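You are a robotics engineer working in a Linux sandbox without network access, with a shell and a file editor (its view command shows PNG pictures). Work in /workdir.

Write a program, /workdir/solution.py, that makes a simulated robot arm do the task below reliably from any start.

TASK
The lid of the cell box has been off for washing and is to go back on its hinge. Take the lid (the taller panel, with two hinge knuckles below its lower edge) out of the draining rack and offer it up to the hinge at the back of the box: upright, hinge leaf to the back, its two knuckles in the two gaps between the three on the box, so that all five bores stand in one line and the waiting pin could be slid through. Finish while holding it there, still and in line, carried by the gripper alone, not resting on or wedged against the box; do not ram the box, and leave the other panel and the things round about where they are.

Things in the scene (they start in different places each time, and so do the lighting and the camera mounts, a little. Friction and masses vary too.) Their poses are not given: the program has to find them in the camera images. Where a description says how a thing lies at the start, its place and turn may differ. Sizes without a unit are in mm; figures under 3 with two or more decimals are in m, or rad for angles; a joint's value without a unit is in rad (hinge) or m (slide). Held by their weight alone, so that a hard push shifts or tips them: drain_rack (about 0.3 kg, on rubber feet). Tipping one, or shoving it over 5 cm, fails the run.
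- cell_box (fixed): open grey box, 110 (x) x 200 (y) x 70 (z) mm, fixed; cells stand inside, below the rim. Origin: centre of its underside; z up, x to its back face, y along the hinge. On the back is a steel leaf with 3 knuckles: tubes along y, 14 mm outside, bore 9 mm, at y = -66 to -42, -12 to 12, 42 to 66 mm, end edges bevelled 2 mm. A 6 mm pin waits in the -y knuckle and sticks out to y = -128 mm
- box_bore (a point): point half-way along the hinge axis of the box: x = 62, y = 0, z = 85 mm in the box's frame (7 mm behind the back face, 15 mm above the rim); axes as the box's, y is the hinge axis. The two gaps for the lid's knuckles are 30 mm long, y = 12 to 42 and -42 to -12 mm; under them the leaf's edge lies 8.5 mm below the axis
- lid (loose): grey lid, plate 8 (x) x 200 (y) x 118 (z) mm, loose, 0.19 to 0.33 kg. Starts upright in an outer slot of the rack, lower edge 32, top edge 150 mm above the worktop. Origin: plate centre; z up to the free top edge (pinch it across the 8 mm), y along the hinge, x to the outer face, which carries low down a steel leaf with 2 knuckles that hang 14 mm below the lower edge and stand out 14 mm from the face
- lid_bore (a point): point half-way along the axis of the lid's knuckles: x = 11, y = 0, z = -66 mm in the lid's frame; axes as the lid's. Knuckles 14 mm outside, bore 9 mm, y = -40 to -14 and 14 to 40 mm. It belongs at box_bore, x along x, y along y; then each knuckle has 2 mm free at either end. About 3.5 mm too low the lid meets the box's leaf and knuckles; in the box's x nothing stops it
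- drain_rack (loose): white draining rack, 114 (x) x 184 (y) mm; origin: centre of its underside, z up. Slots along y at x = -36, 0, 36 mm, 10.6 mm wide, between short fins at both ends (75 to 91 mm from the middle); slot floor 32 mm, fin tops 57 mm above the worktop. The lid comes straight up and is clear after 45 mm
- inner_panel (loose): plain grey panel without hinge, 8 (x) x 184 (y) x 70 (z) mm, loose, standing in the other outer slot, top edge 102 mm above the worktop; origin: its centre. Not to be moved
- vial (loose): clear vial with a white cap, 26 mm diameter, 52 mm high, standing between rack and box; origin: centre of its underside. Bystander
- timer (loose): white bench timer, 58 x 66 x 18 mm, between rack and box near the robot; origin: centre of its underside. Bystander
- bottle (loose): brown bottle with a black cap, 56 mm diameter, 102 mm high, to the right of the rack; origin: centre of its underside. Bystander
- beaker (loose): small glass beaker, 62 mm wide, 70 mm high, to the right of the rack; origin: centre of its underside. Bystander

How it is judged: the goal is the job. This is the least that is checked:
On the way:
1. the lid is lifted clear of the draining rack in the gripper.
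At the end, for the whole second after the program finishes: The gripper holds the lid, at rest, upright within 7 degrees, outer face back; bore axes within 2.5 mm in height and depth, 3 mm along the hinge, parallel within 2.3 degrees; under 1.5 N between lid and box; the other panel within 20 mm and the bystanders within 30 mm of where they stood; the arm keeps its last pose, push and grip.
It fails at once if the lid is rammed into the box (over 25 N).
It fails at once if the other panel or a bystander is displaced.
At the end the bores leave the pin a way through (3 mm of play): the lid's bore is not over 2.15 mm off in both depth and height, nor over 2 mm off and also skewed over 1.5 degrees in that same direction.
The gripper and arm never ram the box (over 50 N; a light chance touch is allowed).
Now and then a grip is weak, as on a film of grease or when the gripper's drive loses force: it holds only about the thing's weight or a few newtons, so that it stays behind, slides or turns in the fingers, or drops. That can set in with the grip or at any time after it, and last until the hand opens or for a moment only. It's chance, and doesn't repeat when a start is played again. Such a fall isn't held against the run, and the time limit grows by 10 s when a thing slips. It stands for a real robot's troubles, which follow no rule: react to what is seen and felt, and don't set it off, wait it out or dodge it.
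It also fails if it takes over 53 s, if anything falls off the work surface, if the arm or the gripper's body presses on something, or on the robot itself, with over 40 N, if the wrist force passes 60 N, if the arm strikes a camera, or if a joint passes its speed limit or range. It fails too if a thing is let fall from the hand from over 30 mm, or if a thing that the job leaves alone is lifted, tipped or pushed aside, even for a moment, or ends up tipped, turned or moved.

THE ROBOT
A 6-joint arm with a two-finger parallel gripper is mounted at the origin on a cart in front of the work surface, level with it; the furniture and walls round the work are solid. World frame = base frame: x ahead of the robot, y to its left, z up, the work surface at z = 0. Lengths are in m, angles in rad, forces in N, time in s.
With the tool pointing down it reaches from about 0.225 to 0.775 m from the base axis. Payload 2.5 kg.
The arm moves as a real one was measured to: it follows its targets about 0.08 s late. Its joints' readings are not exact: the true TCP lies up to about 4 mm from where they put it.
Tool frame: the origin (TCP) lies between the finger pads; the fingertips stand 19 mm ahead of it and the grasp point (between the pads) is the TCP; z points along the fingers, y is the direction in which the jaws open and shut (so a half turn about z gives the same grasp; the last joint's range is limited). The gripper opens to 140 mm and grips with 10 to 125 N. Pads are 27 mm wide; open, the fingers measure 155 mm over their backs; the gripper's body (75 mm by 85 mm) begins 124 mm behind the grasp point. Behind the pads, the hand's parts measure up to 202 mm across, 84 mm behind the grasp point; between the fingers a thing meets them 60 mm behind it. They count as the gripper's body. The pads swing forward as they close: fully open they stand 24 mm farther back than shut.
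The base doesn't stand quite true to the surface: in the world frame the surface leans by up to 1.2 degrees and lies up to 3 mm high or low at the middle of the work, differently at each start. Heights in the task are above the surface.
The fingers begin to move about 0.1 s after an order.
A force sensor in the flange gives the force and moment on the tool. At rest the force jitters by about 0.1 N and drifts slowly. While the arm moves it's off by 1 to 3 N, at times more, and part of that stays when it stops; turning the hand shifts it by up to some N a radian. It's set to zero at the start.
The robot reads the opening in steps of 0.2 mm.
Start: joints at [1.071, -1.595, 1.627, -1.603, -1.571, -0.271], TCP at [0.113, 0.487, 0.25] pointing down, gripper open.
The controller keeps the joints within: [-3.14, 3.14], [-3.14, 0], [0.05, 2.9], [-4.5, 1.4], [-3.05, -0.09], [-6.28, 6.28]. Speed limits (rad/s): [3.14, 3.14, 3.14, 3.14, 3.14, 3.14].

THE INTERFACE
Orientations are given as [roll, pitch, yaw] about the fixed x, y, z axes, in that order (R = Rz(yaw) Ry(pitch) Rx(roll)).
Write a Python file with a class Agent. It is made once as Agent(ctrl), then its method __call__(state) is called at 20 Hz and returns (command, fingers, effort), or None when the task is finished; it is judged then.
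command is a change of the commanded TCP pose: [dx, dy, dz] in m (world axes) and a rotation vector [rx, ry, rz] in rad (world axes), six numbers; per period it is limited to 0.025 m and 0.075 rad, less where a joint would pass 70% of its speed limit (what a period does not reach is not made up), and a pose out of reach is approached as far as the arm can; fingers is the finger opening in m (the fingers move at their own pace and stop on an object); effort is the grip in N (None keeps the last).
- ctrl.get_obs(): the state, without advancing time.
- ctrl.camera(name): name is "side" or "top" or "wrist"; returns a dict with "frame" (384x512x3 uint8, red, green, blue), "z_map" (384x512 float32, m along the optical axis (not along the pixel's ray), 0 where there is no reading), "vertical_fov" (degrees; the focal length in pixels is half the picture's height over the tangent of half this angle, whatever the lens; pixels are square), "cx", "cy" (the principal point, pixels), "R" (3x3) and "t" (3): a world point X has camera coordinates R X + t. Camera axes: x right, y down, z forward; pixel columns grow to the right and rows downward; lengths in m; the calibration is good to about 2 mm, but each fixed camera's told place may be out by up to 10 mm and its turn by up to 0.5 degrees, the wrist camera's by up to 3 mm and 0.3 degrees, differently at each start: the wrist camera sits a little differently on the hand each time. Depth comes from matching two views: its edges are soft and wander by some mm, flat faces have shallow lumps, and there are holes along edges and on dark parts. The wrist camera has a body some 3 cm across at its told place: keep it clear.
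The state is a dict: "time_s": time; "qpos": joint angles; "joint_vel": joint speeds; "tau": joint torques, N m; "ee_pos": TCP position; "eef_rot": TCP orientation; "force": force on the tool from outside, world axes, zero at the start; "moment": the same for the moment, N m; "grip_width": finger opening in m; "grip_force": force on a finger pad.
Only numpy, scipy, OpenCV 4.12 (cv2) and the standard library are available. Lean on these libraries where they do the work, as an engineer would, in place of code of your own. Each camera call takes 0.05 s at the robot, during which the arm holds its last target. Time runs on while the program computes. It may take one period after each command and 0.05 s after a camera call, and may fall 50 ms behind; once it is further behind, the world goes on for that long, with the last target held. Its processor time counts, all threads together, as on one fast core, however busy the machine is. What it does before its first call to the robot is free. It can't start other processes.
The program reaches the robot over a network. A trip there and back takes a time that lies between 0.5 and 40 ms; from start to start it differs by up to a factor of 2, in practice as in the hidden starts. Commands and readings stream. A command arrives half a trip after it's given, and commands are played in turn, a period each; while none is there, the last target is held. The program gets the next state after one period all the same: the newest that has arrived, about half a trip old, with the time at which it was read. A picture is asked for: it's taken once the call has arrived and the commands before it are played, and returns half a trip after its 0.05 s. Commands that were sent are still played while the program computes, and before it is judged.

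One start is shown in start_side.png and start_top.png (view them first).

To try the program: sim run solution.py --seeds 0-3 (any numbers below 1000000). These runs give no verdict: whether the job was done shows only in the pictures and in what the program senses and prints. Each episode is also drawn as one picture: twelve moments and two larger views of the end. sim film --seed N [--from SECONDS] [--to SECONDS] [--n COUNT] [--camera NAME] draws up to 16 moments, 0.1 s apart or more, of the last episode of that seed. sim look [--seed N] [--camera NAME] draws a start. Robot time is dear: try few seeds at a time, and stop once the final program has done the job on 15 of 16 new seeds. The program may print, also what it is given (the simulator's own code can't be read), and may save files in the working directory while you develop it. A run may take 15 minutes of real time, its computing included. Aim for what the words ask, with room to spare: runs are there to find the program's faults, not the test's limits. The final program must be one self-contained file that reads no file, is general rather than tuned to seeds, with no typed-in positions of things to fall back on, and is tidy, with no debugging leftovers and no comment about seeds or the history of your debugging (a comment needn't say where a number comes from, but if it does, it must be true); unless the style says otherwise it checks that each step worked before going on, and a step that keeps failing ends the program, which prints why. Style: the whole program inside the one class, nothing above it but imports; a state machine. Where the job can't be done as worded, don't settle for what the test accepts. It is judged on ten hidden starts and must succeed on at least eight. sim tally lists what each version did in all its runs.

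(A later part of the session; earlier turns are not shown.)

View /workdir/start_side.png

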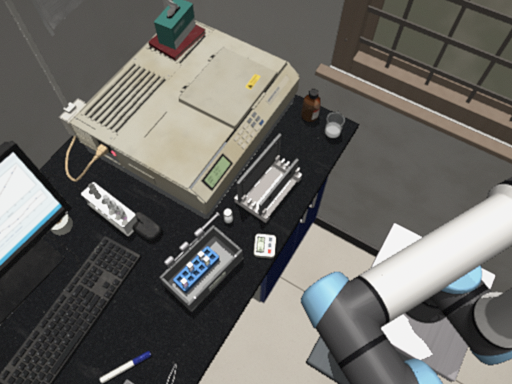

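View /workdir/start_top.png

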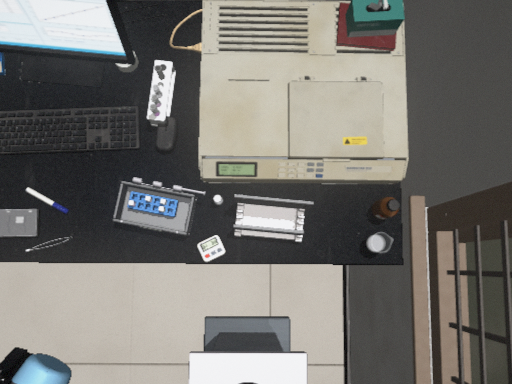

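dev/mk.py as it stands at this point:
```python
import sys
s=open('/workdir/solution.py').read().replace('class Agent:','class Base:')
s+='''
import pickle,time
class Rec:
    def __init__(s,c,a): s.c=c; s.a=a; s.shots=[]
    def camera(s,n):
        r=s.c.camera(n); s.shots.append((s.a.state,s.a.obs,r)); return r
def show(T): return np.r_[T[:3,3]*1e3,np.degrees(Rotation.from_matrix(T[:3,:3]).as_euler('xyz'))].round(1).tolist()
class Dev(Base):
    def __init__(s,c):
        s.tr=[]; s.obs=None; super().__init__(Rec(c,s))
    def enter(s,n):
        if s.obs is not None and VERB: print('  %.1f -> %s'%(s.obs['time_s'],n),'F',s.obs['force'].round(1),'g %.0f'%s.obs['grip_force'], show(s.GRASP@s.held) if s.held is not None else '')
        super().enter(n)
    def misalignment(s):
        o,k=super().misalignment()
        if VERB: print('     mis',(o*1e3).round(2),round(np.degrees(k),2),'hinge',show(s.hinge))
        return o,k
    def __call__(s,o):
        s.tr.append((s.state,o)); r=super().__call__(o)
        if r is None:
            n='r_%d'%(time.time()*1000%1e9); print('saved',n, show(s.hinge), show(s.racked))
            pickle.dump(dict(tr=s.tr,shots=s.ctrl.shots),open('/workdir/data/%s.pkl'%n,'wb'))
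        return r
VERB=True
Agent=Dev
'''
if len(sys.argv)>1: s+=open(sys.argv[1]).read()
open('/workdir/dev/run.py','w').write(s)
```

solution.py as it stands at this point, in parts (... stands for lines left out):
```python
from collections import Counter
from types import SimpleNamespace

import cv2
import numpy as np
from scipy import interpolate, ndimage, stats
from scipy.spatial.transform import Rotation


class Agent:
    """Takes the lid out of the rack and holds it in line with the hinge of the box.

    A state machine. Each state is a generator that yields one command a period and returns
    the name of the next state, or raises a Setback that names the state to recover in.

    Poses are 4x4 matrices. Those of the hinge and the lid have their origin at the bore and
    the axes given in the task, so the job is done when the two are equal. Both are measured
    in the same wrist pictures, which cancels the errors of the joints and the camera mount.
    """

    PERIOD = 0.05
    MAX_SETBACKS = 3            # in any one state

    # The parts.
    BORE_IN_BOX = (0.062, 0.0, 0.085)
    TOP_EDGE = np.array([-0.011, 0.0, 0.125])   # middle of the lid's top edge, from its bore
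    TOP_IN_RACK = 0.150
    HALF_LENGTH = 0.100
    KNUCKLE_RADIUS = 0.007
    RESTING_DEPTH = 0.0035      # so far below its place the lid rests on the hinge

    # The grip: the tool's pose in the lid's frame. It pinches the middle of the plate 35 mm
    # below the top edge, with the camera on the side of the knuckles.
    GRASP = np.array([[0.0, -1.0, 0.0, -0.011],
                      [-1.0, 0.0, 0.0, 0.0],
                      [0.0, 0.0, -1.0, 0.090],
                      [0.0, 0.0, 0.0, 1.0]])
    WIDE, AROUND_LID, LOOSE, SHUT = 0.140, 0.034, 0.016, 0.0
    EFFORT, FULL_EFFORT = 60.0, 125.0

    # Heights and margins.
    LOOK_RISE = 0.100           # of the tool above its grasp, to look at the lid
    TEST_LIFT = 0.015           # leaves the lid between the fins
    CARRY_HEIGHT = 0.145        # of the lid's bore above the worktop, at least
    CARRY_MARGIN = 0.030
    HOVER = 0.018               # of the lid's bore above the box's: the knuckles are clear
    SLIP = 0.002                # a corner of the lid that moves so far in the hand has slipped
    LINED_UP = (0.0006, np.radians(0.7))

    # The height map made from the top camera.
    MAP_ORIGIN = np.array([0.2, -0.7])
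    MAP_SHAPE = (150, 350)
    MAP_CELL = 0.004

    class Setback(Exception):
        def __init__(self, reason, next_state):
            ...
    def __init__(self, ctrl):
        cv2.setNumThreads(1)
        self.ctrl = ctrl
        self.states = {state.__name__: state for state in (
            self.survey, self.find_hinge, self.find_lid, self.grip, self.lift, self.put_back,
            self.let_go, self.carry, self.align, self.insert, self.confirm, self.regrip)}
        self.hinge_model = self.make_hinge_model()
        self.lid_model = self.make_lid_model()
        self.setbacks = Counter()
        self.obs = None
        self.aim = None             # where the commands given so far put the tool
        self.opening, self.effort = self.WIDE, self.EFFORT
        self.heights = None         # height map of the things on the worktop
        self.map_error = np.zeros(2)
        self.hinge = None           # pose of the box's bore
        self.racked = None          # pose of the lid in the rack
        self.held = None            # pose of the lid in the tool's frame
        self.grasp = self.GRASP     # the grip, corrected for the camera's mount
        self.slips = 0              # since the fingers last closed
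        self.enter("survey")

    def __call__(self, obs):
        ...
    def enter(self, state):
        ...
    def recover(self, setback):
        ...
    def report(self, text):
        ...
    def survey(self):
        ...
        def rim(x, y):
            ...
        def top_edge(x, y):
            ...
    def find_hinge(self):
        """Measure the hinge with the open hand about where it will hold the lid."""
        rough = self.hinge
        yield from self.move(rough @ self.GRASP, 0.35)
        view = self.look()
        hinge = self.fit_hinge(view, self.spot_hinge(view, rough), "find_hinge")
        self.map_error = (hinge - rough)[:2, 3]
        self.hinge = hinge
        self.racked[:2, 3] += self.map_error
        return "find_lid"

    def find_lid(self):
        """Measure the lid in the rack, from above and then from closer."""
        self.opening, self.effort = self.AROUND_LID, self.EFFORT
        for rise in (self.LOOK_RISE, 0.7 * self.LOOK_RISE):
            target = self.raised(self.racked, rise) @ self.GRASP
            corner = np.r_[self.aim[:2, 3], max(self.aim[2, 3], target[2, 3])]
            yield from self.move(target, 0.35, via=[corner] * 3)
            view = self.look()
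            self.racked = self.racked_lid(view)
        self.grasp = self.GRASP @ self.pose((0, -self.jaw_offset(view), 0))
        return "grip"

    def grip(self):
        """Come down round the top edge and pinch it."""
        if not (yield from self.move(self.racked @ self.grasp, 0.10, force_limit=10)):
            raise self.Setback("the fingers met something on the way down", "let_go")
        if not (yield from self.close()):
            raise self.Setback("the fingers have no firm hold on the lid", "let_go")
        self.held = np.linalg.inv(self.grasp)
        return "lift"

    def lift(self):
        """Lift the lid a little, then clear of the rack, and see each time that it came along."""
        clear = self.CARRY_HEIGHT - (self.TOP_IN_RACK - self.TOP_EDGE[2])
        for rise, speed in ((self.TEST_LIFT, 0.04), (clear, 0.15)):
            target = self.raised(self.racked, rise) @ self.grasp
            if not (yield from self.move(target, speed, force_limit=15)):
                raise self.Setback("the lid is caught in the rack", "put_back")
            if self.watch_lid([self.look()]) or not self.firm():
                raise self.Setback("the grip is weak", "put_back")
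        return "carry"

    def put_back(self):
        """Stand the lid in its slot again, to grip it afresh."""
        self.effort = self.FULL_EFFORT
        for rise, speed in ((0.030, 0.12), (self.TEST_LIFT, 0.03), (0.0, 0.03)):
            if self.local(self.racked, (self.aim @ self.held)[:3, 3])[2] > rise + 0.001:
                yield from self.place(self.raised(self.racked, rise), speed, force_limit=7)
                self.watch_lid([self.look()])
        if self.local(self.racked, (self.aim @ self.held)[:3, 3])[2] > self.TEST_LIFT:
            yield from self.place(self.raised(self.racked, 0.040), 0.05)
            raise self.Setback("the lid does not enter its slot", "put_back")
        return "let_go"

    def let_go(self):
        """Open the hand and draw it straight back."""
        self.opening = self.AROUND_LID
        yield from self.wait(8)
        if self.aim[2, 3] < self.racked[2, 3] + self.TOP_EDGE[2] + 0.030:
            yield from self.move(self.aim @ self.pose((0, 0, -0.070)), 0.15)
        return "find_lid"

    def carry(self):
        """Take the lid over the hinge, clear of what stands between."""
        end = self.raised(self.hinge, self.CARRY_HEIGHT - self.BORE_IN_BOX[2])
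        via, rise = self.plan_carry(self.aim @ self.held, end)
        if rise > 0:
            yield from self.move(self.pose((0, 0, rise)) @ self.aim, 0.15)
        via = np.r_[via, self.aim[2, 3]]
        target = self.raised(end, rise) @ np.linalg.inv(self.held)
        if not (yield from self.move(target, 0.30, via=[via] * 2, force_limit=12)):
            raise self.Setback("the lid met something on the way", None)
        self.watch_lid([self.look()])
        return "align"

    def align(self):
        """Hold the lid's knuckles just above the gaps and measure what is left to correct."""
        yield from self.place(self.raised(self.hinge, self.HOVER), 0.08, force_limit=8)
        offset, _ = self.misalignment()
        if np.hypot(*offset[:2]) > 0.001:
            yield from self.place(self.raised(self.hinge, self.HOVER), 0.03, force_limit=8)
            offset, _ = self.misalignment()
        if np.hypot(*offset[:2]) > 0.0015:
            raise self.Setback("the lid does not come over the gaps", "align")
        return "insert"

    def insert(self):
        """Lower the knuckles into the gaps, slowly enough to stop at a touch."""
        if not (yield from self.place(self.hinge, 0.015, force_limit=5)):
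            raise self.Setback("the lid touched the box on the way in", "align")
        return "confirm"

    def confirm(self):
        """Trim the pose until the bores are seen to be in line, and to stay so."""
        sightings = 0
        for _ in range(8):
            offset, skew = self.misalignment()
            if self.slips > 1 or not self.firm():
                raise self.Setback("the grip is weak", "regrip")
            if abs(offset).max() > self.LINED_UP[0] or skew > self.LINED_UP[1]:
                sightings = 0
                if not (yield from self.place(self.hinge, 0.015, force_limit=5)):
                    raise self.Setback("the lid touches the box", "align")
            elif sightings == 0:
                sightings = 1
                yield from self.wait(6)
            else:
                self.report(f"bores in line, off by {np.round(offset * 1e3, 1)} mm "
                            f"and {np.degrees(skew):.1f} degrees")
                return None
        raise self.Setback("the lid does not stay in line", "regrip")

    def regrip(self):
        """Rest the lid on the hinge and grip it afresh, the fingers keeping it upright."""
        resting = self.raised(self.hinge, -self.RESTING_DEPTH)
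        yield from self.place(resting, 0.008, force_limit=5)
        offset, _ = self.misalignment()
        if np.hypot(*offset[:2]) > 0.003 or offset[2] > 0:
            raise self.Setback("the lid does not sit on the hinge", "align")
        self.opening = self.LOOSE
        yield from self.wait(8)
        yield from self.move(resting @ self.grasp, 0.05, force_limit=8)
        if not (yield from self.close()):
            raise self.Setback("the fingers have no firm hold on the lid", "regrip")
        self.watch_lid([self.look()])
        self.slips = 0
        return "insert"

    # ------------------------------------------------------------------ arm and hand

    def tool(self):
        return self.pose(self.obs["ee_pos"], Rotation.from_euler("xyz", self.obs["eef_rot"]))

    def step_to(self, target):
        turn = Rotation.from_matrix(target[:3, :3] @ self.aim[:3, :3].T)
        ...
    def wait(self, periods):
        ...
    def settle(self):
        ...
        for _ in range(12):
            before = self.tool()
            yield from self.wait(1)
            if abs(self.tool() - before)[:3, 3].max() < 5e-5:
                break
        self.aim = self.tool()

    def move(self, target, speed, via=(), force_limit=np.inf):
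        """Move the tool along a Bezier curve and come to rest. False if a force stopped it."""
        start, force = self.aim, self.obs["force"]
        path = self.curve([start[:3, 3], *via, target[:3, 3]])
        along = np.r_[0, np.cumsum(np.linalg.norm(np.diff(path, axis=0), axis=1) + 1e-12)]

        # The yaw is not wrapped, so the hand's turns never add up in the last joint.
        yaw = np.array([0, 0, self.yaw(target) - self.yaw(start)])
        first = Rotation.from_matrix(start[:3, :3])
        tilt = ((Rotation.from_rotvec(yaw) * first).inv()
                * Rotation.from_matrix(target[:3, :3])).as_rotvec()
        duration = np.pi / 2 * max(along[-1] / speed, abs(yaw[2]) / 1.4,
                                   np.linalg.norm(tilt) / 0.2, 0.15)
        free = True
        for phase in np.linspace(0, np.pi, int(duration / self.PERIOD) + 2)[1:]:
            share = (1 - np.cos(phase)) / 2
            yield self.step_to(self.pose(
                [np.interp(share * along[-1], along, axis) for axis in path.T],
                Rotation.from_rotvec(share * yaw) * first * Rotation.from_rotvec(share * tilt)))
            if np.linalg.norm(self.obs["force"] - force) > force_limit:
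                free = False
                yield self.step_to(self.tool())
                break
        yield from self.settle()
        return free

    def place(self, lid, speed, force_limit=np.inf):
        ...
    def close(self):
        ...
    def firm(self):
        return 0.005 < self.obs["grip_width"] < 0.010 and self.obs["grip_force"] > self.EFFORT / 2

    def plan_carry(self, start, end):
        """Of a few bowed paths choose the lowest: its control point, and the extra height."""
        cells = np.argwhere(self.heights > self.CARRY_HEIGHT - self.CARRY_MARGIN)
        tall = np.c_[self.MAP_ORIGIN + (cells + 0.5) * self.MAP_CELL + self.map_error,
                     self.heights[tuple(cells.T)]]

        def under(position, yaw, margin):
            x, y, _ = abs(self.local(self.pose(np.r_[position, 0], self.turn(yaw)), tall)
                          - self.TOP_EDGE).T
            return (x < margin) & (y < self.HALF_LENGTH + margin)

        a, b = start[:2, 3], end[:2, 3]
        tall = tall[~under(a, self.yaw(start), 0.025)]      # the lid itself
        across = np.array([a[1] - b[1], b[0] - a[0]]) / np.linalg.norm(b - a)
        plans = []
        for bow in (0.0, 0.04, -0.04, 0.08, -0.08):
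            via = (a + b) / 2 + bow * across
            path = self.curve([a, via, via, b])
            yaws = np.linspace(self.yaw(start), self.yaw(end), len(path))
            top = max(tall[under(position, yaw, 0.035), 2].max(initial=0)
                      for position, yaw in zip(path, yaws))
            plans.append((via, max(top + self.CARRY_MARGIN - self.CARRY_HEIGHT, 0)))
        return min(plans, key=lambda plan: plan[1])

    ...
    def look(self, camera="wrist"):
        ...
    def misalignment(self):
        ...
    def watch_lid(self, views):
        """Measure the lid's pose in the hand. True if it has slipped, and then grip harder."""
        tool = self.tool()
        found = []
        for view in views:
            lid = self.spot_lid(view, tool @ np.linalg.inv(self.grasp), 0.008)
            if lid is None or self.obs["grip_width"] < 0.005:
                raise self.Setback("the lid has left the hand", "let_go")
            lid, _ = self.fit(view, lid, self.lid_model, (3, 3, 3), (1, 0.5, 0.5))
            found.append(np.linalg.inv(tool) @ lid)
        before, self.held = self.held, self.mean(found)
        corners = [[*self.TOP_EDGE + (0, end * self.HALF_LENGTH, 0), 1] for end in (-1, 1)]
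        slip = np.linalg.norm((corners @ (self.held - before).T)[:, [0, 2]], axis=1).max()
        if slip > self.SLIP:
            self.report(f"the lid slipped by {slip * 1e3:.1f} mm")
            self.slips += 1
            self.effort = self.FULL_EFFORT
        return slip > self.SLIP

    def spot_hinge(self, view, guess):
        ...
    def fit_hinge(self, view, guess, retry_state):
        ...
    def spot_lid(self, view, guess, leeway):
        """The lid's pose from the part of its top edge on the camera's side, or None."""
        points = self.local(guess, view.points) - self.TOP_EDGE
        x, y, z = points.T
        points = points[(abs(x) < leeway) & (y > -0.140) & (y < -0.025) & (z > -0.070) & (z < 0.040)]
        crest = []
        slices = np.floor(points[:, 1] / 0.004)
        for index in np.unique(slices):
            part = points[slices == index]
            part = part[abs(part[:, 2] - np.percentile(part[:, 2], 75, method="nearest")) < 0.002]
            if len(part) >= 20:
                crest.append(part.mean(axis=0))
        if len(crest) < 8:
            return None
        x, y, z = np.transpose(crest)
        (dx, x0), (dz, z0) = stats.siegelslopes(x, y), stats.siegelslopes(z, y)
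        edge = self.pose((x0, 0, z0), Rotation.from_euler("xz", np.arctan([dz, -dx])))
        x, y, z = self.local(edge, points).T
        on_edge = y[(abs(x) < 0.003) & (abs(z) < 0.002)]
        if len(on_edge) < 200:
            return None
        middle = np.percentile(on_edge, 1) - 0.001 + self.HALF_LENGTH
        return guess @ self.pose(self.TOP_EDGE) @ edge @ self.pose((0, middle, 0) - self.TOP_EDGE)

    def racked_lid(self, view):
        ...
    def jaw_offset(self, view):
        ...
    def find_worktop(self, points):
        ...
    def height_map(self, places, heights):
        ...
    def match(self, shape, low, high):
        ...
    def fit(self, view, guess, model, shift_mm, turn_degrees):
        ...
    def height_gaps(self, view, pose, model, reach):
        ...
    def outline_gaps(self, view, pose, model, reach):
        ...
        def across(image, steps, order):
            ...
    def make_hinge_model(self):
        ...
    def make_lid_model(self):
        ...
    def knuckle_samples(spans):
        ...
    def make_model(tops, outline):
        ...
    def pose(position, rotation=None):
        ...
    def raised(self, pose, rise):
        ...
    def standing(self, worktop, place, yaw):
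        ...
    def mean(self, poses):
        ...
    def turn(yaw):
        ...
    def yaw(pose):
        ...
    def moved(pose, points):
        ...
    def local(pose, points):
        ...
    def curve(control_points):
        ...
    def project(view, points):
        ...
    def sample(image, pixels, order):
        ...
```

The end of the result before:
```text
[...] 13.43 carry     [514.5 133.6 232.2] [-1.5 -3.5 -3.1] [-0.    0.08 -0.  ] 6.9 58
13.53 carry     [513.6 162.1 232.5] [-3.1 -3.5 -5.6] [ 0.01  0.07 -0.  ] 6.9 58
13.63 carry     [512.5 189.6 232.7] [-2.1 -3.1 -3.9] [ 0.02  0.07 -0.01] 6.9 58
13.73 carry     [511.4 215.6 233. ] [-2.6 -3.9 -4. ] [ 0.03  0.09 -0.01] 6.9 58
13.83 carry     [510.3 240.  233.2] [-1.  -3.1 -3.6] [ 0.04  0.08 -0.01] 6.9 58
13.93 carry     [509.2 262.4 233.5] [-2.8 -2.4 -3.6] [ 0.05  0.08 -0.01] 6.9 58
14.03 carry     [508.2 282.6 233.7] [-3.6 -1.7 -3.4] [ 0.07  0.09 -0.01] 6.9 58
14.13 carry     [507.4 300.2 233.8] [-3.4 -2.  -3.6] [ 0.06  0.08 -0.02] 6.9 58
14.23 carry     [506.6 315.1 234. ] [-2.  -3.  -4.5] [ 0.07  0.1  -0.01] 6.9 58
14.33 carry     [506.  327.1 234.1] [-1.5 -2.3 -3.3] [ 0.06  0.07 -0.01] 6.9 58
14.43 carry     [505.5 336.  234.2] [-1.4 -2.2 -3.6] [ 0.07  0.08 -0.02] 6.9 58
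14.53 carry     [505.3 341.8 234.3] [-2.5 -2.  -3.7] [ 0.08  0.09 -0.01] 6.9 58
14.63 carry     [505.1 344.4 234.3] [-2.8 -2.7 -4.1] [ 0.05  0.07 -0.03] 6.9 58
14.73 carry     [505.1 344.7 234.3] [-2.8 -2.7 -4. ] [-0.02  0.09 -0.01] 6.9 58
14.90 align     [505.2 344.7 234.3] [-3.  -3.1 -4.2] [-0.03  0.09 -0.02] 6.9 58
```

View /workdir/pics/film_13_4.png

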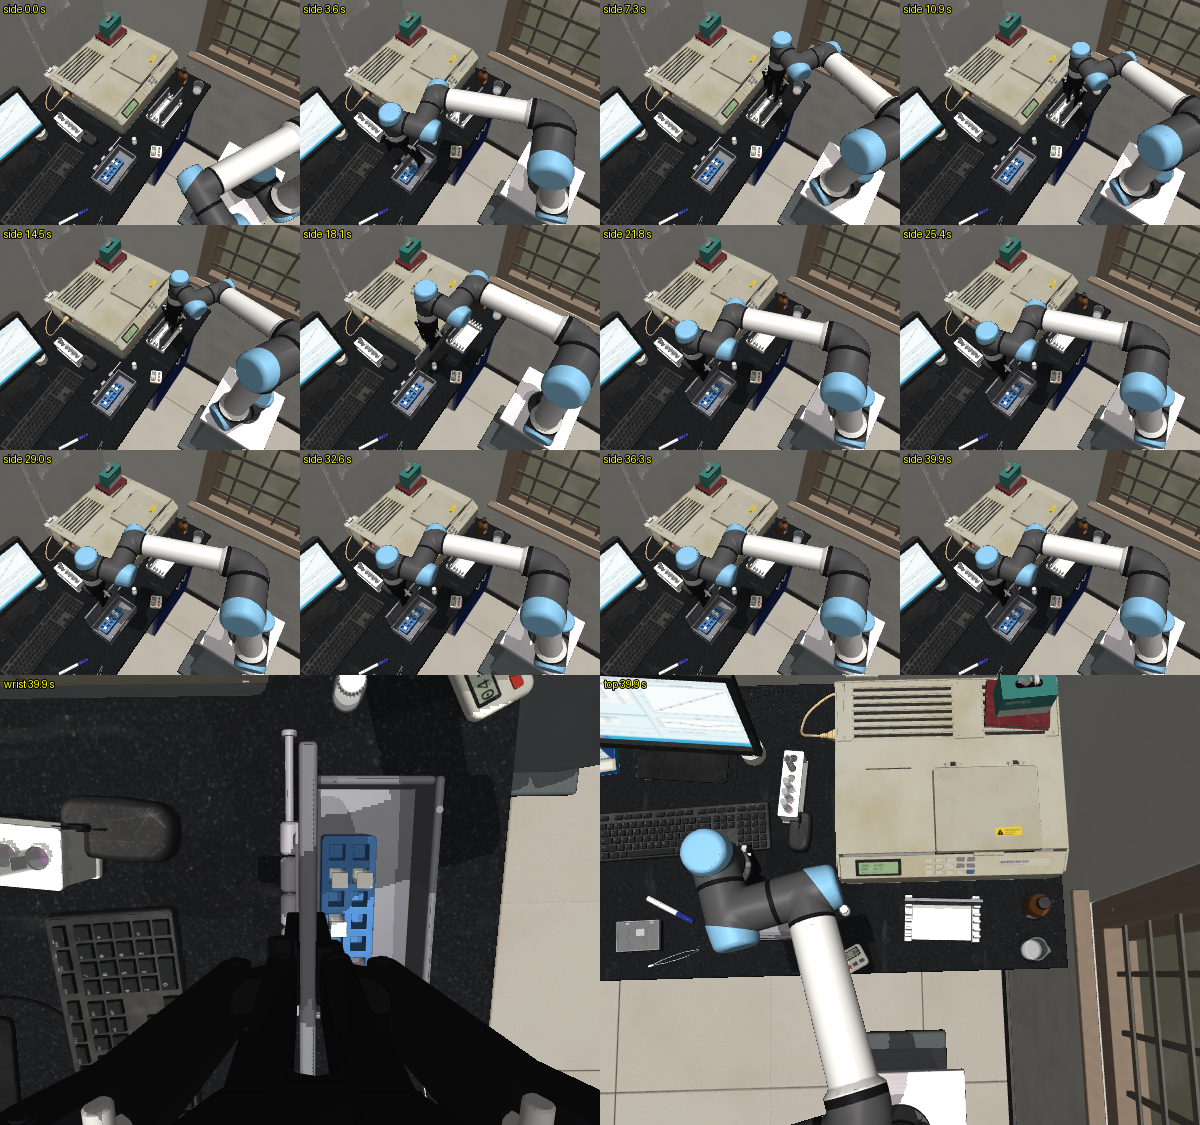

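```bash
cd /workdir; python3 - <<'E'
s=open('solution.py').read()
def rep(a,b):
    global s
    assert s.count(a)==1,a
    s=s.replace(a,b)
def span(a,b,new):
    global s
    i=s.index(a); j=s.index(b,i); s=s[:i]+new+s[j:]
rep("plate 35 mm","plate 43 mm"); rep("-1.0, 0.090]","-1.0, 0.082]")
rep("    KNUCKLE_RADIUS = 0.007\n","")
rep("    MAX_SETBACKS = 3            # in any one state\n","    MAX_SETBACKS = 3            # in any one state\n    ACCELERATION = 1.2\n    TURN_SPEED = 1.3\n")
rep("    EFFORT, FULL","    EMPTY = 0.002               # the fingers flex, but on the lid they never read so little\n    EFFORT, FULL")
span("    LOOK_RISE =","    CARRY_MARGIN","""    LOOK_RISES = (0.110, 0.080)     # of the tool above its grasp, to look at the lid
    TEST_LIFT = 0.015           # leaves the lid between the fins
    CLEAR_LIFT = 0.055          # takes it clear of the rack
    CARRY_HEIGHT = 0.138        # of the lid's bore above the worktop, at least
""")
rep("for rise in (self.LOOK_RISE, 0.7 * self.LOOK_RISE):","for rise in self.LOOK_RISES:")
rep("self.move(target, 0.35, via=[corner] * 3)","self.follow(*self.sweep(self.aim, target, [corner] * 3), 0.3)")
rep("self.move(rough @ self.GRASP, 0.35)","self.move(rough @ self.GRASP, 0.3)")
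rep("self.move(self.racked @ self.grasp, 0.10, force_limit=10)","self.move(self.racked @ self.grasp, 0.07, force_limit=10)")
span("    def lift(self):","    def let_go",'''    def lift(self):
        """Lift the lid a little and see that it comes along."""
        if not (yield from self.place(self.raised(self.racked, self.TEST_LIFT), 0.04, 12)):
            raise self.Setback("the lid does not come up freely", "put_back")
        if self.watch_lid([self.look()]) or not self.firm():
            raise self.Setback("the grip is weak", "put_back")
        return "carry"

    def put_back(self):
        """Stand the lid in its slot again, to grip it afresh."""
        self.watch_lid([self.look()])
        height = self.local(self.racked, (self.tool() @ self.held)[:3, 3])[2]
        if height > 0.001:
            yield from self.move(self.aim @ self.pose((0, 0, height - 0.001)), 0.02, force_limit=5)
        return "let_go"

''')
span("    def carry(self):","    def insert",'''    def carry(self):
        """Lift the lid clear of the rack and take it over the hinge, above what stands between."""
        start = self.raised(self.racked, self.CARRY_HEIGHT - self.TOP_IN_RACK + self.TOP_EDGE[2])
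        end = self.raised(self.hinge, self.CARRY_HEIGHT - self.BORE_IN_BOX[2])
        via, extra = self.plan_carry(start, end)
        start = self.raised(start, extra) @ self.grasp
        end = self.raised(end, extra) @ np.linalg.inv(self.held)
        path, turns = self.sweep(start, end, [np.r_[via, start[2, 3]]] * 2)

        # Straight up until the lid is clear; the rest of the rise blends into the way across.
        clear = self.raised(self.racked, self.CLEAR_LIFT) @ self.grasp
        gone = np.linalg.norm(path - path[0], axis=1, keepdims=True)
        path += (clear - start)[:3, 3] * np.exp(-gone / 0.020)
        path = np.r_[[self.aim[:3, 3]], path]
        turns = Rotation.concatenate([Rotation.from_matrix(self.aim[:3, :3]), turns])
        if not (yield from self.follow(path, turns, 0.4, self.guard(15))):
            raise self.Setback("the lid met something on the way", None)
        self.watch_lid([self.look()])
        return "align"

    def align(self):
        """Hold the lid's knuckles just above the gaps and measure what is left to correct."""
        for speed in (0.06, 0.02, 0.02):
            yield from self.place(self.raised(self.hinge, self.HOVER), speed, force_limit=6)
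            offset, _ = self.misalignment()
            if np.hypot(*offset[:2]) < 0.0012 and offset[2] < self.HOVER + 0.002:
                return "insert"
        raise self.Setback("the lid does not come over the gaps", "align")

''')
rep('''        if not (yield from self.place(self.hinge, 0.015, force_limit=5)):
            raise self.Setback("the lid touched the box on the way in", "align")
''','''        if not (yield from self.place(self.hinge, 0.010, force_limit=5)):
            self.misalignment()
            raise self.Setback("the lid touched the box or slipped on the way in",
                               "align" if self.firm() else "regrip")
''')
rep('''self.place(self.hinge, 0.015, force_limit=5)):
                    raise self.Setback("the lid touches the box", "align")''','''self.place(self.hinge, 0.010, force_limit=5)) and self.firm():
                    raise self.Setback("the lid touches the box", "align")''')
span("    def move(self","    def close",'''    def sweep(self, start, end, via=()):
        """Positions along a Bezier curve from one pose to another, and the orientations there."""
        path = self.curve([start[:3, 3], *via, end[:3, 3]])
        shares = np.linspace(0, 1, len(path))[:, None]
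        # The yaw is not wrapped, so the hand's turns never add up in the last joint.
        yaw = np.array([0, 0, self.yaw(end) - self.yaw(start)])
        first, last = Rotation.from_matrix([start[:3, :3], end[:3, :3]])
        tilt = ((Rotation.from_rotvec(yaw) * first).inv() * last).as_rotvec()
        return path, Rotation.from_rotvec(shares * yaw) * first * Rotation.from_rotvec(shares * tilt)

    def follow(self, path, turns, speed, stop=lambda: False):
        """Take the tool along a path and come to rest. False if stop() ended it early."""
        lengths = np.linalg.norm(np.diff(path, axis=0), axis=1)
        angles = (turns[:-1].inv() * turns[1:]).magnitude()
        times = np.r_[0, np.cumsum(np.maximum(lengths / speed, angles / self.TURN_SPEED) + 1e-9)]
        ramp = min(speed / self.ACCELERATION, np.sqrt(lengths.sum() / self.ACCELERATION))
        pace = np.convolve(np.ones(int(times[-1] / self.PERIOD) + 1),
                           np.ones(int(ramp / self.PERIOD) + 2))
        moments = np.minimum(np.cumsum(pace) / pace.sum(), 1) * times[-1]
        completed = True
        for position, turn in zip(interpolate.make_interp_spline(times, path, k=1)(moments),
                                  Slerp(times, turns)(moments)):
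            yield self.step_to(self.pose(position, turn))
            if stop():
                completed = False
                yield self.step_to(self.tool())
                break
        yield from self.settle()
        return completed

    def guard(self, force_limit):
        """A test for whether the force on the tool has changed by more than the limit."""
        force = self.obs["force"].copy()
        return lambda: np.linalg.norm(self.obs["force"] - force) > force_limit

    def move(self, target, speed, force_limit=np.inf):
        """Move the tool straight to a pose. False if a force stopped it."""
        return (yield from self.follow(*self.sweep(self.aim, target), speed, self.guard(force_limit)))

    def place(self, lid, speed, force_limit):
        """Bring the held lid straight to a pose. False if it met something or the grip gave."""
        pushed, was_firm = self.guard(force_limit), self.firm()
        return (yield from self.follow(*self.sweep(self.aim, lid @ np.linalg.inv(self.held)), speed,
                                       lambda: pushed() or (was_firm and not self.firm())))

''')
rep("import Rotation\n","import Rotation, Slerp\n")
rep('return 0.005 < self.obs["grip_width"] < 0.010 and self.obs["grip_force"] > self.EFFORT / 2','return (self.EMPTY < self.obs["grip_width"] < 0.010\n                and self.obs["grip_force"] > self.EFFORT / 2)')
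rep('''        tool = self.tool()
        found = []
''','''        if self.obs["grip_width"] < self.EMPTY:
            raise self.Setback("the lid has left the hand", "let_go")
        tool = self.tool()
        found = []
''')
rep('''            if lid is None or self.obs["grip_width"] < 0.005:
                raise self.Setback("the lid has left the hand", "let_go")
''','''            if lid is None:
                raise self.Setback("the lid is not seen in the hand",
                                   "let_go" if self.state in ("lift", "put_back") else "align")
''')
rep("(z > -0.070) & (z < 0.040)]","(z > -0.075) & (z < 0.040)]")
open('solution.py','w').write(s)
E
cd dev; cat > inj.txt <<'E'
class Agent(Dev):
    # emulate a weak grip by parting the fingers a little; the scenario is picked by a counter file
    def __init__(s,c):
        import os
        super().__init__(c); s.t0=None; s.over=False; s.n=0
        for k in range(99):
            try: os.mkdir('/workdir/data/lock%d'%k); break
            except FileExistsError: pass
        s.sc=SC[k%len(SC)]; print('scenario',s.sc)
    def __call__(s,o):
        r=super().__call__(o)
        if r is None: return r
        st,delay,dur=s.sc
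        if s.state==st or s.n: s.n+=1
        if s.n>delay and not s.over:
            if r[1]>0.01 or s.n>delay+dur: s.over=True
            else: return r[0],0.0084,r[2]
        return r
SC=[('insert',3,999),('align',2,999),('confirm',1,4)]
E
python3 mk.py inj.txt; cd ..; sim run dev/run.py --seeds 6-8
```

```text
seed 6: ran (22.22 s, 0.56 s of it while the program computed)
  peaks (forces smoothed over 0.04 s; joint_speed as a share of its limit): {'wrist_N': 4.7, 'joint_speed': 0.34}
  printed:
    scenario ('confirm', 1, 4)
      0.1 -> find_hinge F [-0.2  0.   0.1] g 0 
      3.6 -> find_lid F [-3.9 -9.4  0.1] g 0 
      6.8 -> grip F [-3.7 -8.9 -0.3] g 0 
      8.7 -> lift F [-4.2 -9.1  1.6] g 58 [-1.0, 0.0, 0.0, 0.0, 0.0, 0.0]
      9.4 -> carry F [ -3.4 -10.   -3.2] g 58 [-0.8, 0.1, 0.1, -0.1, 0.0, 0.0]
      11.5 -> align F [-3.5 -9.3 -2.7] g 58 [-0.8, 0.6, 0.1, 0.0, 0.1, 0.2]
         mis [-0.2  -0.04 18.13] 0.04 hinge [605.9, 321.2, 89.0, -0.2, 0.7, -4.3]
      12.5 -> insert F [-3.7 -9.4 -1.8] g 58 [-0.7, 0.6, 0.1, 0.1, 0.0, 0.1]
      14.7 -> confirm F [-3.6 -9.  -2.7] g 58 [-0.7, 0.6, 0.1, 0.1, 0.0, 0.1]
         mis [ 0.33 -0.01 -0.02] 0.17 hinge [605.6, 321.4, 89.0, -0.2, 0.7, -4.1]
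    15.1 s, confirm: the lid slipped by 3.9 mm
         mis [ 0.05  0.02 -3.48] 0.26 hinge [605.6, 321.4, 89.0, -0.2, 0.7, -4.1]
    15.1 s, confirm: the grip is weak; going to regrip
      15.1 -> regrip F [-3.8 -9.1  0. ] g 0 [-1.2, 0.7, -3.6, 0.2, 0.2, 0.1]
         mis [ 0.02  0.02 -3.62] 0.18 hinge [605.6, 321.4, 89.1, -0.2, 0.7, -4.2]
    16.9 s, regrip: the lid slipped by 4.4 mm
      16.9 -> insert F [-4.5 -9.   2.1] g 58 [-0.9, -0.7, -0.3, -0.2, 0.1, 0.2]
         mis [ 0.04  0.   -3.31] 0.13 hinge [605.6, 321.3, 89.0, -0.2, 0.7, -4.1]
    17.4 s, insert: the lid touched the box or slipped on the way in; going to align
      17.4 -> align F [-3.7 -8.6 -1. ] g 122 [-0.8, -0.1, -0.3, 0.1, 0.0, 0.1]
         mis [-0.32  0.02 17.75] 0.14 hinge [605.9, 321.3, 89.0, -0.2, 0.7, -4.3]
      18.2 -> insert F [-3.8 -8.9 -3.2] g 122 [-0.7, -0.1, -0.3, 0.1, 0.0, 0.0]
      20.4 -> confirm F [-3.3 -8.9 -2.4] g 122 [-0.7, -0.1, -0.3, 0.1, 0.0, 0.0]
         mis [ 0.2  -0.31 -0.17] 0.23 hinge [605.6, 321.3, 89.1, -0.2, 0.7, -4.1]
         mis [0.21 0.19 0.14] 0.13 hinge [605.6, 321.2, 88.9, -0.2, 0.7, -4.1]
    20.8 s, confirm: bores in line, off by [0.2 0.2 0.1] mm and 0.1 degrees
      20.8 -> None F [-3.4 -8.8 -2.2] g 122 [-0.8, 0.1, -0.2, 0.2, 0.1, 0.1]
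    saved r_220931579 [605.6, 321.2, 88.9, -0.2, 0.7, -4.1] [522.5, -206.4, 28.4, -0.1, 1.1, -10.4]
seed 7: ran (18.1 s, 0.58 s of it while the program computed)
  peaks (forces smoothed over 0.04 s; joint_speed as a share of its limit): {'wrist_N': 3.75, 'joint_speed': 0.33}
  printed:
    scenario ('align', 2, 999)
      0.1 -> find_hinge F [-0.1  0.3 -0.1] g 0 
      3.6 -> find_lid F [-5.8 -3.   0.1] g 0 
      6.4 -> grip F [-5.3 -3.2  0.8] g 0 
      8.4 -> lift F [-4.8 -3.4  1.4] g 58 [0.3, 0.0, 0.0, 0.0, 0.0, 0.0]
      9.1 -> carry F [-4.6 -2.7 -2.6] g 58 [0.6, 0.4, -0.3, 0.1, 0.1, 0.2]
      11.0 -> align F [-4.9 -2.8 -2. ] g 58 [0.4, 0.4, -0.3, 0.0, 0.3, 0.2]
    11.6 s, align: the lid slipped by 49.8 mm
         mis [-0.32  0.18 -3.62] 0.29 hinge [529.8, 269.6, 91.4, 0.8, -0.3, -9.4]
      11.6 -> insert F [-4.5 -3.7 -0.4] g 0 [-0.1, 1.2, -50.0, 0.1, 0.4, 0.3]
      12.4 -> confirm F [-4.5 -3.6 -0.8] g 0 [-0.1, 1.2, -50.0, 0.1, 0.4, 0.3]
    12.4 s, confirm: the lid slipped by 3.6 mm
         mis [-0.49  0.13 -3.51] 0.3 hinge [529.9, 269.6, 91.3, 0.8, -0.3, -9.5]
    12.4 s, confirm: the grip is weak; going to regrip
      12.4 -> regrip F [-4.5 -3.6 -0.8] g 0 [-0.5, 1.3, -53.6, 0.1, 0.6, 0.6]
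         mis [-0.34  0.08 -3.56] 0.42 hinge [529.8, 269.6, 91.3, 0.8, -0.3, -9.4]
    15.1 s, regrip: the lid slipped by 53.4 mm
      15.1 -> insert F [-6.9 -3.4  1.4] g 58 [0.1, 0.4, -0.3, -0.0, 0.5, 0.3]
      15.8 -> confirm F [-5.2 -3.2 -2.5] g 121 [0.1, 0.4, -0.3, -0.0, 0.5, 0.3]
         mis [ 0.08 -0.64 -0.56] 0.16 hinge [529.8, 270.0, 91.5, 0.8, -0.3, -9.4]
         mis [-0.07  0.17  0.06] 0.05 hinge [529.9, 269.9, 91.4, 0.8, -0.3, -9.5]
         mis [-0.03  0.41  0.2 ] 0.18 hinge [529.8, 269.9, 91.3, 0.8, -0.3, -9.5]
    16.7 s, confirm: bores in line, off by [-0.   0.4  0.2] mm and 0.2 degrees
      16.7 -> None F [-5.4 -3.1 -2.2] g 121 [0.1, 0.5, -0.4, 0.1, 0.5, 0.3]
    saved r_220931016 [529.8, 269.9, 91.3, 0.8, -0.3, -9.5] [470.1, -160.0, 24.0, 0.7, -0.1, -5.1]
seed 8: ran (16.73 s, 0.59 s of it while the program computed)
  peaks (forces smoothed over 0.04 s; joint_speed as a share of its limit): {'wrist_N': 3.99, 'joint_speed': 0.32}
  printed:
    scenario ('insert', 3, 999)
      0.1 -> find_hinge F [ 0.1  0.  -0. ] g 0 
      3.4 -> find_lid F [ 4.9 12.1 -0.1] g 0 
      5.9 -> grip F [ 7.1 10.5  0. ] g 0 
      7.9 -> lift F [ 7.1 10.8  1.2] g 58 [0.8, 0.0, 0.0, 0.0, 0.0, 0.0]
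      8.5 -> carry F [ 7.2 11.3 -2.7] g 58 [0.8, 0.5, -0.2, -0.0, 0.1, -0.1]
      10.3 -> align F [ 4.7 11.6 -2.2] g 58 [0.5, 0.8, -0.2, 0.1, 0.3, 0.0]
         mis [ 0.2  -0.2  17.97] 0.35 hinge [587.0, 288.0, 84.3, -0.4, 0.7, 9.9]
      11.3 -> insert F [ 5.  12.4 -2.7] g 58 [0.7, 0.7, -0.2, 0.0, 0.2, -0.2]
    12.0 s, insert: the lid slipped by 20.2 mm
         mis [-0.07  1.37 -3.6 ] 0.07 hinge [587.1, 287.9, 84.2, -0.4, 0.7, 9.7]
    12.0 s, insert: the lid touched the box or slipped on the way in; going to regrip
      12.0 -> regrip F [ 4.8 11.6 -0.3] g 0 [0.3, 2.2, -20.2, 0.1, 0.2, -0.0]
         mis [ 0.03  1.32 -3.68] 0.1 hinge [587.1, 287.8, 84.3, -0.4, 0.7, 9.7]
    14.1 s, regrip: the lid slipped by 20.3 mm
      14.1 -> insert F [ 4.7 12.4  0.9] g 58 [0.6, 1.5, -0.3, 0.1, 0.2, -0.1]
      14.9 -> confirm F [ 5.4 12.2 -2.8] g 121 [0.6, 1.5, -0.3, 0.1, 0.2, -0.1]
         mis [-0.12 -0.18 -0.36] 0.3 hinge [587.1, 287.8, 84.2, -0.4, 0.7, 9.9]
         mis [-0.14 -0.06 -0.38] 0.27 hinge [587.1, 287.8, 84.2, -0.4, 0.7, 9.9]
    15.3 s, confirm: bores in line, off by [-0.1 -0.1 -0.4] mm and 0.3 degrees
      15.3 -> None F [ 5.4 11.9 -2.8] g 121 [0.7, 1.5, -0.4, 0.1, 0.2, -0.2]
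    saved r_220927146 [587.1, 287.8, 84.2, -0.4, 0.7, 9.9] [550.6, -70.9, 25.3, -0.6, 0.7, -10.6]
seed 6 drawn, picture: /workdir/pics/film_16_6.png
seed 7 drawn, picture: /workdir/pics/film_16_7.png
seed 8 drawn, picture: /workdir/pics/film_16_8.png
3 run
```

```bash
cd /workdir; python3 - <<'E'
s=open('solution.py').read()
def rep(a,b):
    global s
    assert s.count(a)==1,a
    s=s.replace(a,b)
def span(a,b,new):
    global s
    i=s.index(a); j=s.index(b,i); s=s[:i]+new+s[j:]
span("    def align(self):","    # ------------------------------------------------------------------ arm",'''    def align(self):
        """Hold the lid's knuckles just above the gaps and measure what is left to correct."""
        for speed in (0.06, 0.02, 0.02):
            yield from self.place(self.raised(self.hinge, self.HOVER), speed, force_limit=6)
            offset, _ = self.misalignment()
            self.check_grip(offset)
            if np.hypot(*offset[:2]) < 0.0012 and abs(offset[2] - self.HOVER) < 0.003:
                self.hanging_force = self.obs["force"].copy()
                return "insert"
        raise self.Setback("the lid does not come over the gaps", "align")

    def insert(self):
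        """Lower the knuckles into the gaps, slowly enough to stop at a touch."""
        if not (yield from self.place(self.hinge, 0.010, force_limit=5)):
            offset, _ = self.misalignment()
            self.check_grip(offset)
            raise self.Setback("the way in was interrupted by a touch or a slip", "align")
        return "confirm"

    def confirm(self):
        """Trim the pose until the bores are seen in line twice running, the lid hanging free."""
        seen_before = False
        for _ in range(8):
            offset, skew = self.misalignment()
            self.check_grip(offset)
            if np.linalg.norm(self.obs["force"] - self.hanging_force) > self.TOUCH:
                raise self.Setback("the lid touches the box", "align")
            in_line = abs(offset).max() < self.MAX_OFFSET and skew < self.MAX_SKEW
            if in_line and seen_before:
                self.report(f"bores in line, off by {np.round(offset * 1e3, 1)} mm "
                            f"and {np.degrees(skew):.1f} degrees")
                return None
            if in_line:
                yield from self.wait(6)
            else:
                yield from self.place(self.hinge, 0.010, force_limit=5)
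            seen_before = in_line
        raise self.Setback("the lid does not stay in line", "regrip")

    def regrip(self):
        """Rest the lid on the hinge and grip it afresh, the fingers keeping it upright."""
        resting = self.raised(self.hinge, -self.RESTING_DEPTH)
        yield from self.place(resting, 0.010, force_limit=5)
        offset, _ = self.misalignment()
        if np.hypot(*offset[:2]) > 0.003 or offset[2] > 0:
            raise self.Setback("the lid does not sit on the hinge", "align")
        self.opening = self.LOOSE
        yield from self.wait(8)
        if not (yield from self.move(resting @ self.grasp, 0.04, force_limit=8)):
            raise self.Setback("the fingers do not slide down the lid", "regrip")
        if not (yield from self.close()):
            raise self.Setback("the fingers have no firm hold on the lid", "regrip")
        yield from self.move(self.aim @ self.pose((0, 0, -self.HOVER)), 0.03, force_limit=12)
        return "align"

    def check_grip(self, offset):
        """Over the hinge: a lid that keeps slipping, or has slid onto it, needs a fresh grip."""
        if self.slips > 1 or offset[2] < 0.001 - self.RESTING_DEPTH or not self.firm():
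            raise self.Setback("the grip is weak", "regrip")

''')
rep("        self.held = np.linalg.inv(self.grasp)\n        return \"lift\"","        return \"lift\"")
rep("        self.slips = 0\n        yield from self.wait(3)","        self.held, self.slips = np.linalg.inv(self.grasp), 0\n        yield from self.wait(3)")
rep("    LINED_UP = (0.0006, np.radians(0.7))\n","    MAX_OFFSET, MAX_SKEW = 0.0006, np.radians(0.7)      # of bores that count as in line\n    TOUCH = 3.5                 # a smaller change of force after a move may be the sensor's\n")
rep("        self.enter(\"survey\")","        self.hanging_force = None   # force reading with the lid hanging free over the hinge\n        self.enter(\"survey\")")
rep('''        if self.obs["grip_width"] < self.EMPTY:
            raise self.Setback("the lid has left the hand", "let_go")
''','')
rep('''            if lid is None:
                raise self.Setback("the lid is not seen in the hand",''','''            if lid is None and self.obs["grip_width"] < self.EMPTY:
                raise self.Setback("the lid has left the hand", "let_go")
            if lid is None:
                raise self.Setback("the lid is not seen in the hand",''')
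rep("EFFORT, FULL_EFFORT = 60.0, 125.0","EFFORT, HARDER = 60.0, 100.0"); rep("self.FULL_EFFORT","self.HARDER")
rep("    EMPTY = 0.002               # the fingers flex, but on the lid they never read so little\n","    EMPTY = 0.002               # the fingers flex, so on the lid they read under its 8 mm\n")
rep('"the lid does not come up freely"','"the lid is caught or the grip gave"')
open('solution.py','w').write(s)
m=open('dev/mk.py').read()
m=m.replace("    def misalignment(s):","    def plan_carry(s,a,b):\n        r=super().plan_carry(a,b); print('     plan',(r[0]-(a+b)[:2,3]/2).round(3),round(r[1],3)); return r\n    def misalignment(s):")
open('dev/mk.py','w').write(m)
E
cd dev; rm -rf ../data/lock*; sed -i "s/^SC=.*/SC=[('carry',20,1),('lift',4,999),('carry',3,3),('insert',10,999)]/" inj.txt; python3 mk.py inj.txt; cd ..; sim run dev/run.py --seeds 9-12
```

```text
seed 9: ran (15.25 s, 0.62 s of it while the program computed)
  peaks (forces smoothed over 0.04 s; joint_speed as a share of its limit): {'wrist_N': 5.12, 'joint_speed': 0.33}
  printed:
    scenario ('carry', 20, 1)
      0.1 -> find_hinge F [-0.2  0.  -0.2] g 0 
      3.5 -> find_lid F [-7.1  0.3 -1.2] g 0 
      5.9 -> grip F [-6.8  0.4 -0.5] g 0 
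      7.9 -> lift F [-6.6  1.   1.1] g 58 [-1.6, 0.0, 0.0, 0.0, 0.0, 0.0]
      8.5 -> carry F [-7.3  0.3 -3.7] g 58 [-1.7, 0.4, 0.2, -0.0, 0.3, 0.1]
         plan [-0.079  0.014] 0
    10.4 s, carry: the lid slipped by 8.4 mm
      10.4 -> align F [-6.8  0.  -3.5] g 58 [-1.4, 1.6, -7.8, 0.2, 0.2, 0.1]
         mis [-1.500e-01  1.000e-02  1.816e+01] 0.18 hinge [615.5, 329.6, 80.5, -0.8, 1.0, 9.5]
      11.2 -> insert F [-6.6  0.2 -3.1] g 97 [-1.4, 1.3, -7.8, 0.0, 0.2, -0.0]
      13.4 -> confirm F [-7.1 -0.5 -3.4] g 97 [-1.4, 1.3, -7.8, 0.0, 0.2, -0.0]
         mis [-0.04  0.08 -0.01] 0.15 hinge [615.5, 329.8, 80.5, -0.8, 1.0, 9.6]
         mis [-0.04 -0.14  0.07] 0.05 hinge [615.5, 329.8, 80.5, -0.8, 1.0, 9.6]
    13.8 s, confirm: bores in line, off by [-0.  -0.1  0.1] mm and 0.0 degrees
      13.8 -> None F [-7.2 -0.4 -3.6] g 97 [-1.4, 1.4, -7.8, 0.1, 0.2, 0.0]
    saved r_221021293 [615.5, 329.8, 80.5, -0.8, 1.0, 9.6] [558.9, 18.7, 23.3, -0.9, 1.1, 3.0]
seed 10: ran (24.05 s, 0.53 s of it while the program computed)
  peaks (forces smoothed over 0.04 s; joint_speed as a share of its limit): {'wrist_N': 4.3, 'joint_speed': 0.33}
  printed:
    scenario ('carry', 3, 3)
      0.1 -> find_hinge F [ 0.1  0.1 -0. ] g 0 
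      3.6 -> find_lid F [ 4.7 -0.5 -0.5] g 0 
      6.5 -> grip F [ 4.2 -0.2  0.4] g 0 
      8.5 -> lift F [ 3.9 -0.9  1.6] g 58 [1.7, 0.0, 0.0, 0.0, 0.0, 0.0]
      9.2 -> carry F [ 4.8 -1.  -2.6] g 58 [1.7, 0.6, -0.1, 0.1, 0.1, 0.1]
         plan [0. 0.] 0
    11.2 s, carry: the lid has left the hand; going to let_go
      11.2 -> let_go F [ 4.2 -0.9 -0.2] g 0 [1.7, 0.6, -0.1, 0.1, 0.1, 0.1]
      11.6 -> find_lid F [ 4.1 -1.1 -0.2] g 0 [1.7, 0.6, -0.1, 0.1, 0.1, 0.1]
      14.4 -> grip F [ 3.7 -0.1  0.1] g 0 [1.7, 0.6, -0.1, 0.1, 0.1, 0.1]
      16.4 -> lift F [ 4.2 -1.2  1.3] g 58 [1.8, 0.0, 0.0, 0.0, 0.0, 0.0]
      17.1 -> carry F [ 4.3 -0.6 -2.8] g 58 [2.1, 0.4, 0.1, -0.0, -0.0, 0.2]
         plan [0. 0.] 0
      19.1 -> align F [ 4.3 -1.3 -2.5] g 58 [1.9, 0.4, -0.1, 0.0, 0.0, 0.0]
         mis [-0.1  -0.03 17.88] 0.14 hinge [542.1, 266.2, 86.7, -0.1, 0.7, -12.0]
      20.1 -> insert F [ 4.  -1.5 -2.7] g 58 [1.9, 0.6, -0.0, 0.1, 0.0, 0.0]
      22.2 -> confirm F [ 4.2 -1.5 -2.5] g 58 [1.9, 0.6, -0.0, 0.1, 0.0, 0.0]
         mis [ 0.13 -0.1   0.16] 0.02 hinge [542.0, 266.4, 86.7, -0.1, 0.7, -12.0]
         mis [ 0.17 -0.05  0.16] 0.1 hinge [542.1, 266.4, 86.7, -0.1, 0.7, -12.0]
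    22.6 s, confirm: bores in line, off by [ 0.2 -0.   0.2] mm and 0.1 degrees
      22.6 -> None F [ 4.2 -1.7 -2.7] g 58 [2.0, 0.8, 0.1, 0.2, -0.0, -0.0]
    saved r_221029317 [542.1, 266.4, 86.7, -0.1, 0.7, -12.0] [467.7, -201.9, 24.1, 0.0, 1.0, -3.2]
seed 11: ran (21.22 s, 0.6 s of it while the program computed)
  peaks (forces smoothed over 0.04 s; joint_speed as a share of its limit): {'wrist_N': 5.04, 'joint_speed': 0.37}
  printed:
    scenario ('lift', 4, 999)
      0.1 -> find_hinge F [-0.2  0.1 -0.1] g 0 
      3.8 -> find_lid F [1.  4.  0.4] g 0 
      6.4 -> grip F [-0.2  4.4  0.7] g 0 
      8.3 -> lift F [0.8 3.9 1.1] g 58 [-1.5, 0.0, 0.0, 0.0, 0.0, 0.0]
    9.0 s, lift: the lid is caught or the grip gave; going to put_back
      9.0 -> put_back F [0.2 4.4 0.3] g 0 [-1.5, 0.0, 0.0, 0.0, 0.0, 0.0]
    9.0 s, put_back: the lid slipped by 8.7 mm
      9.0 -> let_go F [0.2 4.4 0.3] g 0 [-1.2, 0.5, -8.7, 0.0, 0.1, -0.2]
      10.3 -> find_lid F [0.6 4.1 0.6] g 0 [-1.2, 0.5, -8.7, 0.0, 0.1, -0.2]
      11.6 -> grip F [0.4 4.2 0.2] g 0 [-1.2, 0.5, -8.7, 0.0, 0.1, -0.2]
      13.6 -> lift F [0.4 4.8 1.4] g 58 [-1.3, 0.0, 0.0, 0.0, 0.0, 0.0]
      14.2 -> carry F [ 1.2  4.4 -2.9] g 58 [-1.2, 0.3, -0.1, -0.0, 0.2, -0.1]
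         plan [-0.066  0.045] 0.009
      16.1 -> align F [ 0.6  4.2 -2.7] g 58 [-1.1, 0.8, -0.2, 0.1, 0.1, -0.2]
         mis [ 0.03  0.27 17.88] 0.22 hinge [649.4, 272.1, 80.0, -0.6, -0.4, -16.3]
      17.2 -> insert F [ 0.6  3.9 -2.6] g 58 [-1.1, 1.1, -0.1, 0.3, 0.2, -0.2]
      19.4 -> confirm F [ 1.3  4.6 -2.7] g 58 [-1.1, 1.1, -0.1, 0.3, 0.2, -0.2]
         mis [ 0.07 -0.34  0.2 ] 0.19 hinge [649.4, 272.2, 79.8, -0.6, -0.4, -16.1]
         mis [ 0.07 -0.35  0.13] 0.15 hinge [649.4, 272.2, 79.9, -0.6, -0.4, -16.1]
    19.8 s, confirm: bores in line, off by [ 0.1 -0.4  0.1] mm and 0.2 degrees
      19.8 -> None F [ 1.5  4.9 -2.8] g 58 [-1.1, 0.9, -0.1, 0.2, 0.2, -0.2]
    saved r_221025670 [649.4, 272.2, 79.9, -0.6, -0.4, -16.1] [452.3, -19.0, 20.0, -0.8, 0.1, 2.0]
seed 12: ran (38.62 s, 0.53 s of it while the program computed)
  peaks (forces smoothed over 0.04 s; joint_speed as a share of its limit): {'wrist_N': 4.8, 'joint_speed': 0.38}
  printed:
    scenario ('insert', 10, 999)
      0.1 -> find_hinge F [-0.3 -0.3 -0. ] g 0 
      3.6 -> find_lid F [2.3 1.4 0.1] g 0 
      6.3 -> grip F [2.3 1.2 0.2] g 0 
      8.3 -> lift F [1.2 1.5 2.9] g 58 [-0.0, 0.0, 0.0, 0.0, 0.0, 0.0]
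    8.9 s, lift: the lid slipped by 2.1 mm
    8.9 s, lift: the grip is weak; going to put_back
      8.9 -> put_back F [ 2.1  1.3 -3. ] g 58 [0.4, 2.5, 0.3, 0.3, 0.0, -0.1]
      10.1 -> let_go F [ 2.4  1.5 -2.6] g 97 [0.2, 2.3, 0.4, 0.7, 0.1, -0.1]
      11.3 -> find_lid F [ 2.1  0.6 -0.6] g 0 [0.2, 2.3, 0.4, 0.7, 0.1, -0.1]
      12.5 -> grip F [2.1 1.3 0.2] g 0 [0.2, 2.3, 0.4, 0.7, 0.1, -0.1]
      14.5 -> lift F [1.3 1.7 3.2] g 58 [-0.0, 0.0, 0.0, 0.0, 0.0, 0.0]
    15.1 s, lift: the lid slipped by 2.8 mm
    15.1 s, lift: the grip is weak; going to put_back
      15.1 -> put_back F [ 2.5  1.1 -3.3] g 58 [0.2, 2.8, 0.1, 0.0, 0.1, -0.1]
      16.2 -> let_go F [ 2.   1.2 -2.7] g 97 [0.1, 2.9, -0.0, 0.0, 0.2, -0.1]
      17.4 -> find_lid F [ 2.2  1.3 -0.4] g 0 [0.1, 2.9, -0.0, 0.0, 0.2, -0.1]
      18.7 -> grip F [2.4 0.8 0.4] g 0 [0.1, 2.9, -0.0, 0.0, 0.2, -0.1]
      20.7 -> lift F [1.6 1.9 2.9] g 58 [-0.0, 0.0, 0.0, 0.0, 0.0, 0.0]
    21.3 s, lift: the lid slipped by 2.7 mm
    21.3 s, lift: the grip is weak; going to put_back
      21.3 -> put_back F [ 2.5  1.5 -3.2] g 58 [0.1, 2.7, 0.1, 0.1, 0.2, -0.1]
      22.4 -> let_go F [ 2.1  1.8 -2.8] g 97 [0.1, 2.8, 0.1, -0.0, 0.2, -0.1]
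      23.6 -> find_lid F [ 2.8  1.1 -0.3] g 0 [0.1, 2.8, 0.1, -0.0, 0.2, -0.1]
      24.9 -> grip F [2.6 1.7 1. ] g 0 [0.1, 2.8, 0.1, -0.0, 0.2, -0.1]
      26.9 -> lift F [1.6 1.2 2.9] g 58 [0.0, 0.0, 0.0, 0.0, 0.0, 0.0]
      27.5 -> carry F [ 2.7  1.7 -3.3] g 58 [-0.3, 0.5, 0.1, 0.1, 0.4, -0.1]
         plan [0. 0.] 0
      29.3 -> align F [ 2.1  0.7 -2.9] g 58 [0.4, 0.5, 0.1, 0.1, 0.0, -0.1]
         mis [-0.04  0.04 18.07] 0.1 hinge [534.7, 265.7, 84.8, -0.7, -1.1, -12.7]
      30.3 -> insert F [ 2.5  1.1 -3.2] g 58 [0.4, 0.6, 0.2, 0.1, 0.0, -0.2]
    31.3 s, insert: the lid slipped by 16.8 mm
         mis [ 0.02  0.31 -3.75] 0.12 hinge [534.7, 265.8, 84.9, -0.7, -1.1, -12.7]
    31.3 s, insert: the grip is weak; going to regrip
      31.3 -> regrip F [ 2.   1.4 -0.5] g 0 [0.2, 0.8, -16.6, 0.1, 0.1, -0.2]
         mis [ 0.01  0.37 -3.64] 0.16 hinge [534.6, 265.7, 84.8, -0.7, -1.1, -12.7]
      34.2 -> align F [ 2.8  0.7 -3.1] g 58 [0.0, 0.0, 0.0, 0.0, 0.0, 0.0]
         mis [ 0.34 -0.12 17.63] 0.18 hinge [534.7, 266.2, 84.8, -0.7, -1.1, -12.6]
      34.6 -> insert F [ 2.7  0.2 -3.3] g 58 [0.3, 0.4, -0.4, 0.1, 0.0, -0.1]
      36.8 -> confirm F [ 3.1  0.9 -2.6] g 58 [0.3, 0.4, -0.4, 0.1, 0.0, -0.1]
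         mis [-0.01  0.25 -0.07] 0.05 hinge [534.6, 265.9, 84.8, -0.7, -1.1, -12.6]
         mis [-0.01  0.15 -0.15] 0.09 hinge [534.6, 265.9, 84.8, -0.7, -1.1, -12.6]
    37.2 s, confirm: bores in line, off by [-0.   0.2 -0.1] mm and 0.1 degrees
      37.2 -> None F [ 3.   0.7 -2.6] g 58 [0.3, 0.2, -0.5, -0.0, 0.0, -0.1]
    saved r_221049525 [534.6, 265.9, 84.8, -0.7, -1.1, -12.6] [440.5, -126.7, 27.0, -0.9, -0.5, 3.3]
seed 9 drawn, picture: /workdir/pics/film_20_9.png
seed 10 drawn, picture: /workdir/pics/film_20_10.png
seed 11 drawn, picture: /workdir/pics/film_20_11.png
seed 12 drawn, picture: /workdir/pics/film_20_12.png
4 run
```

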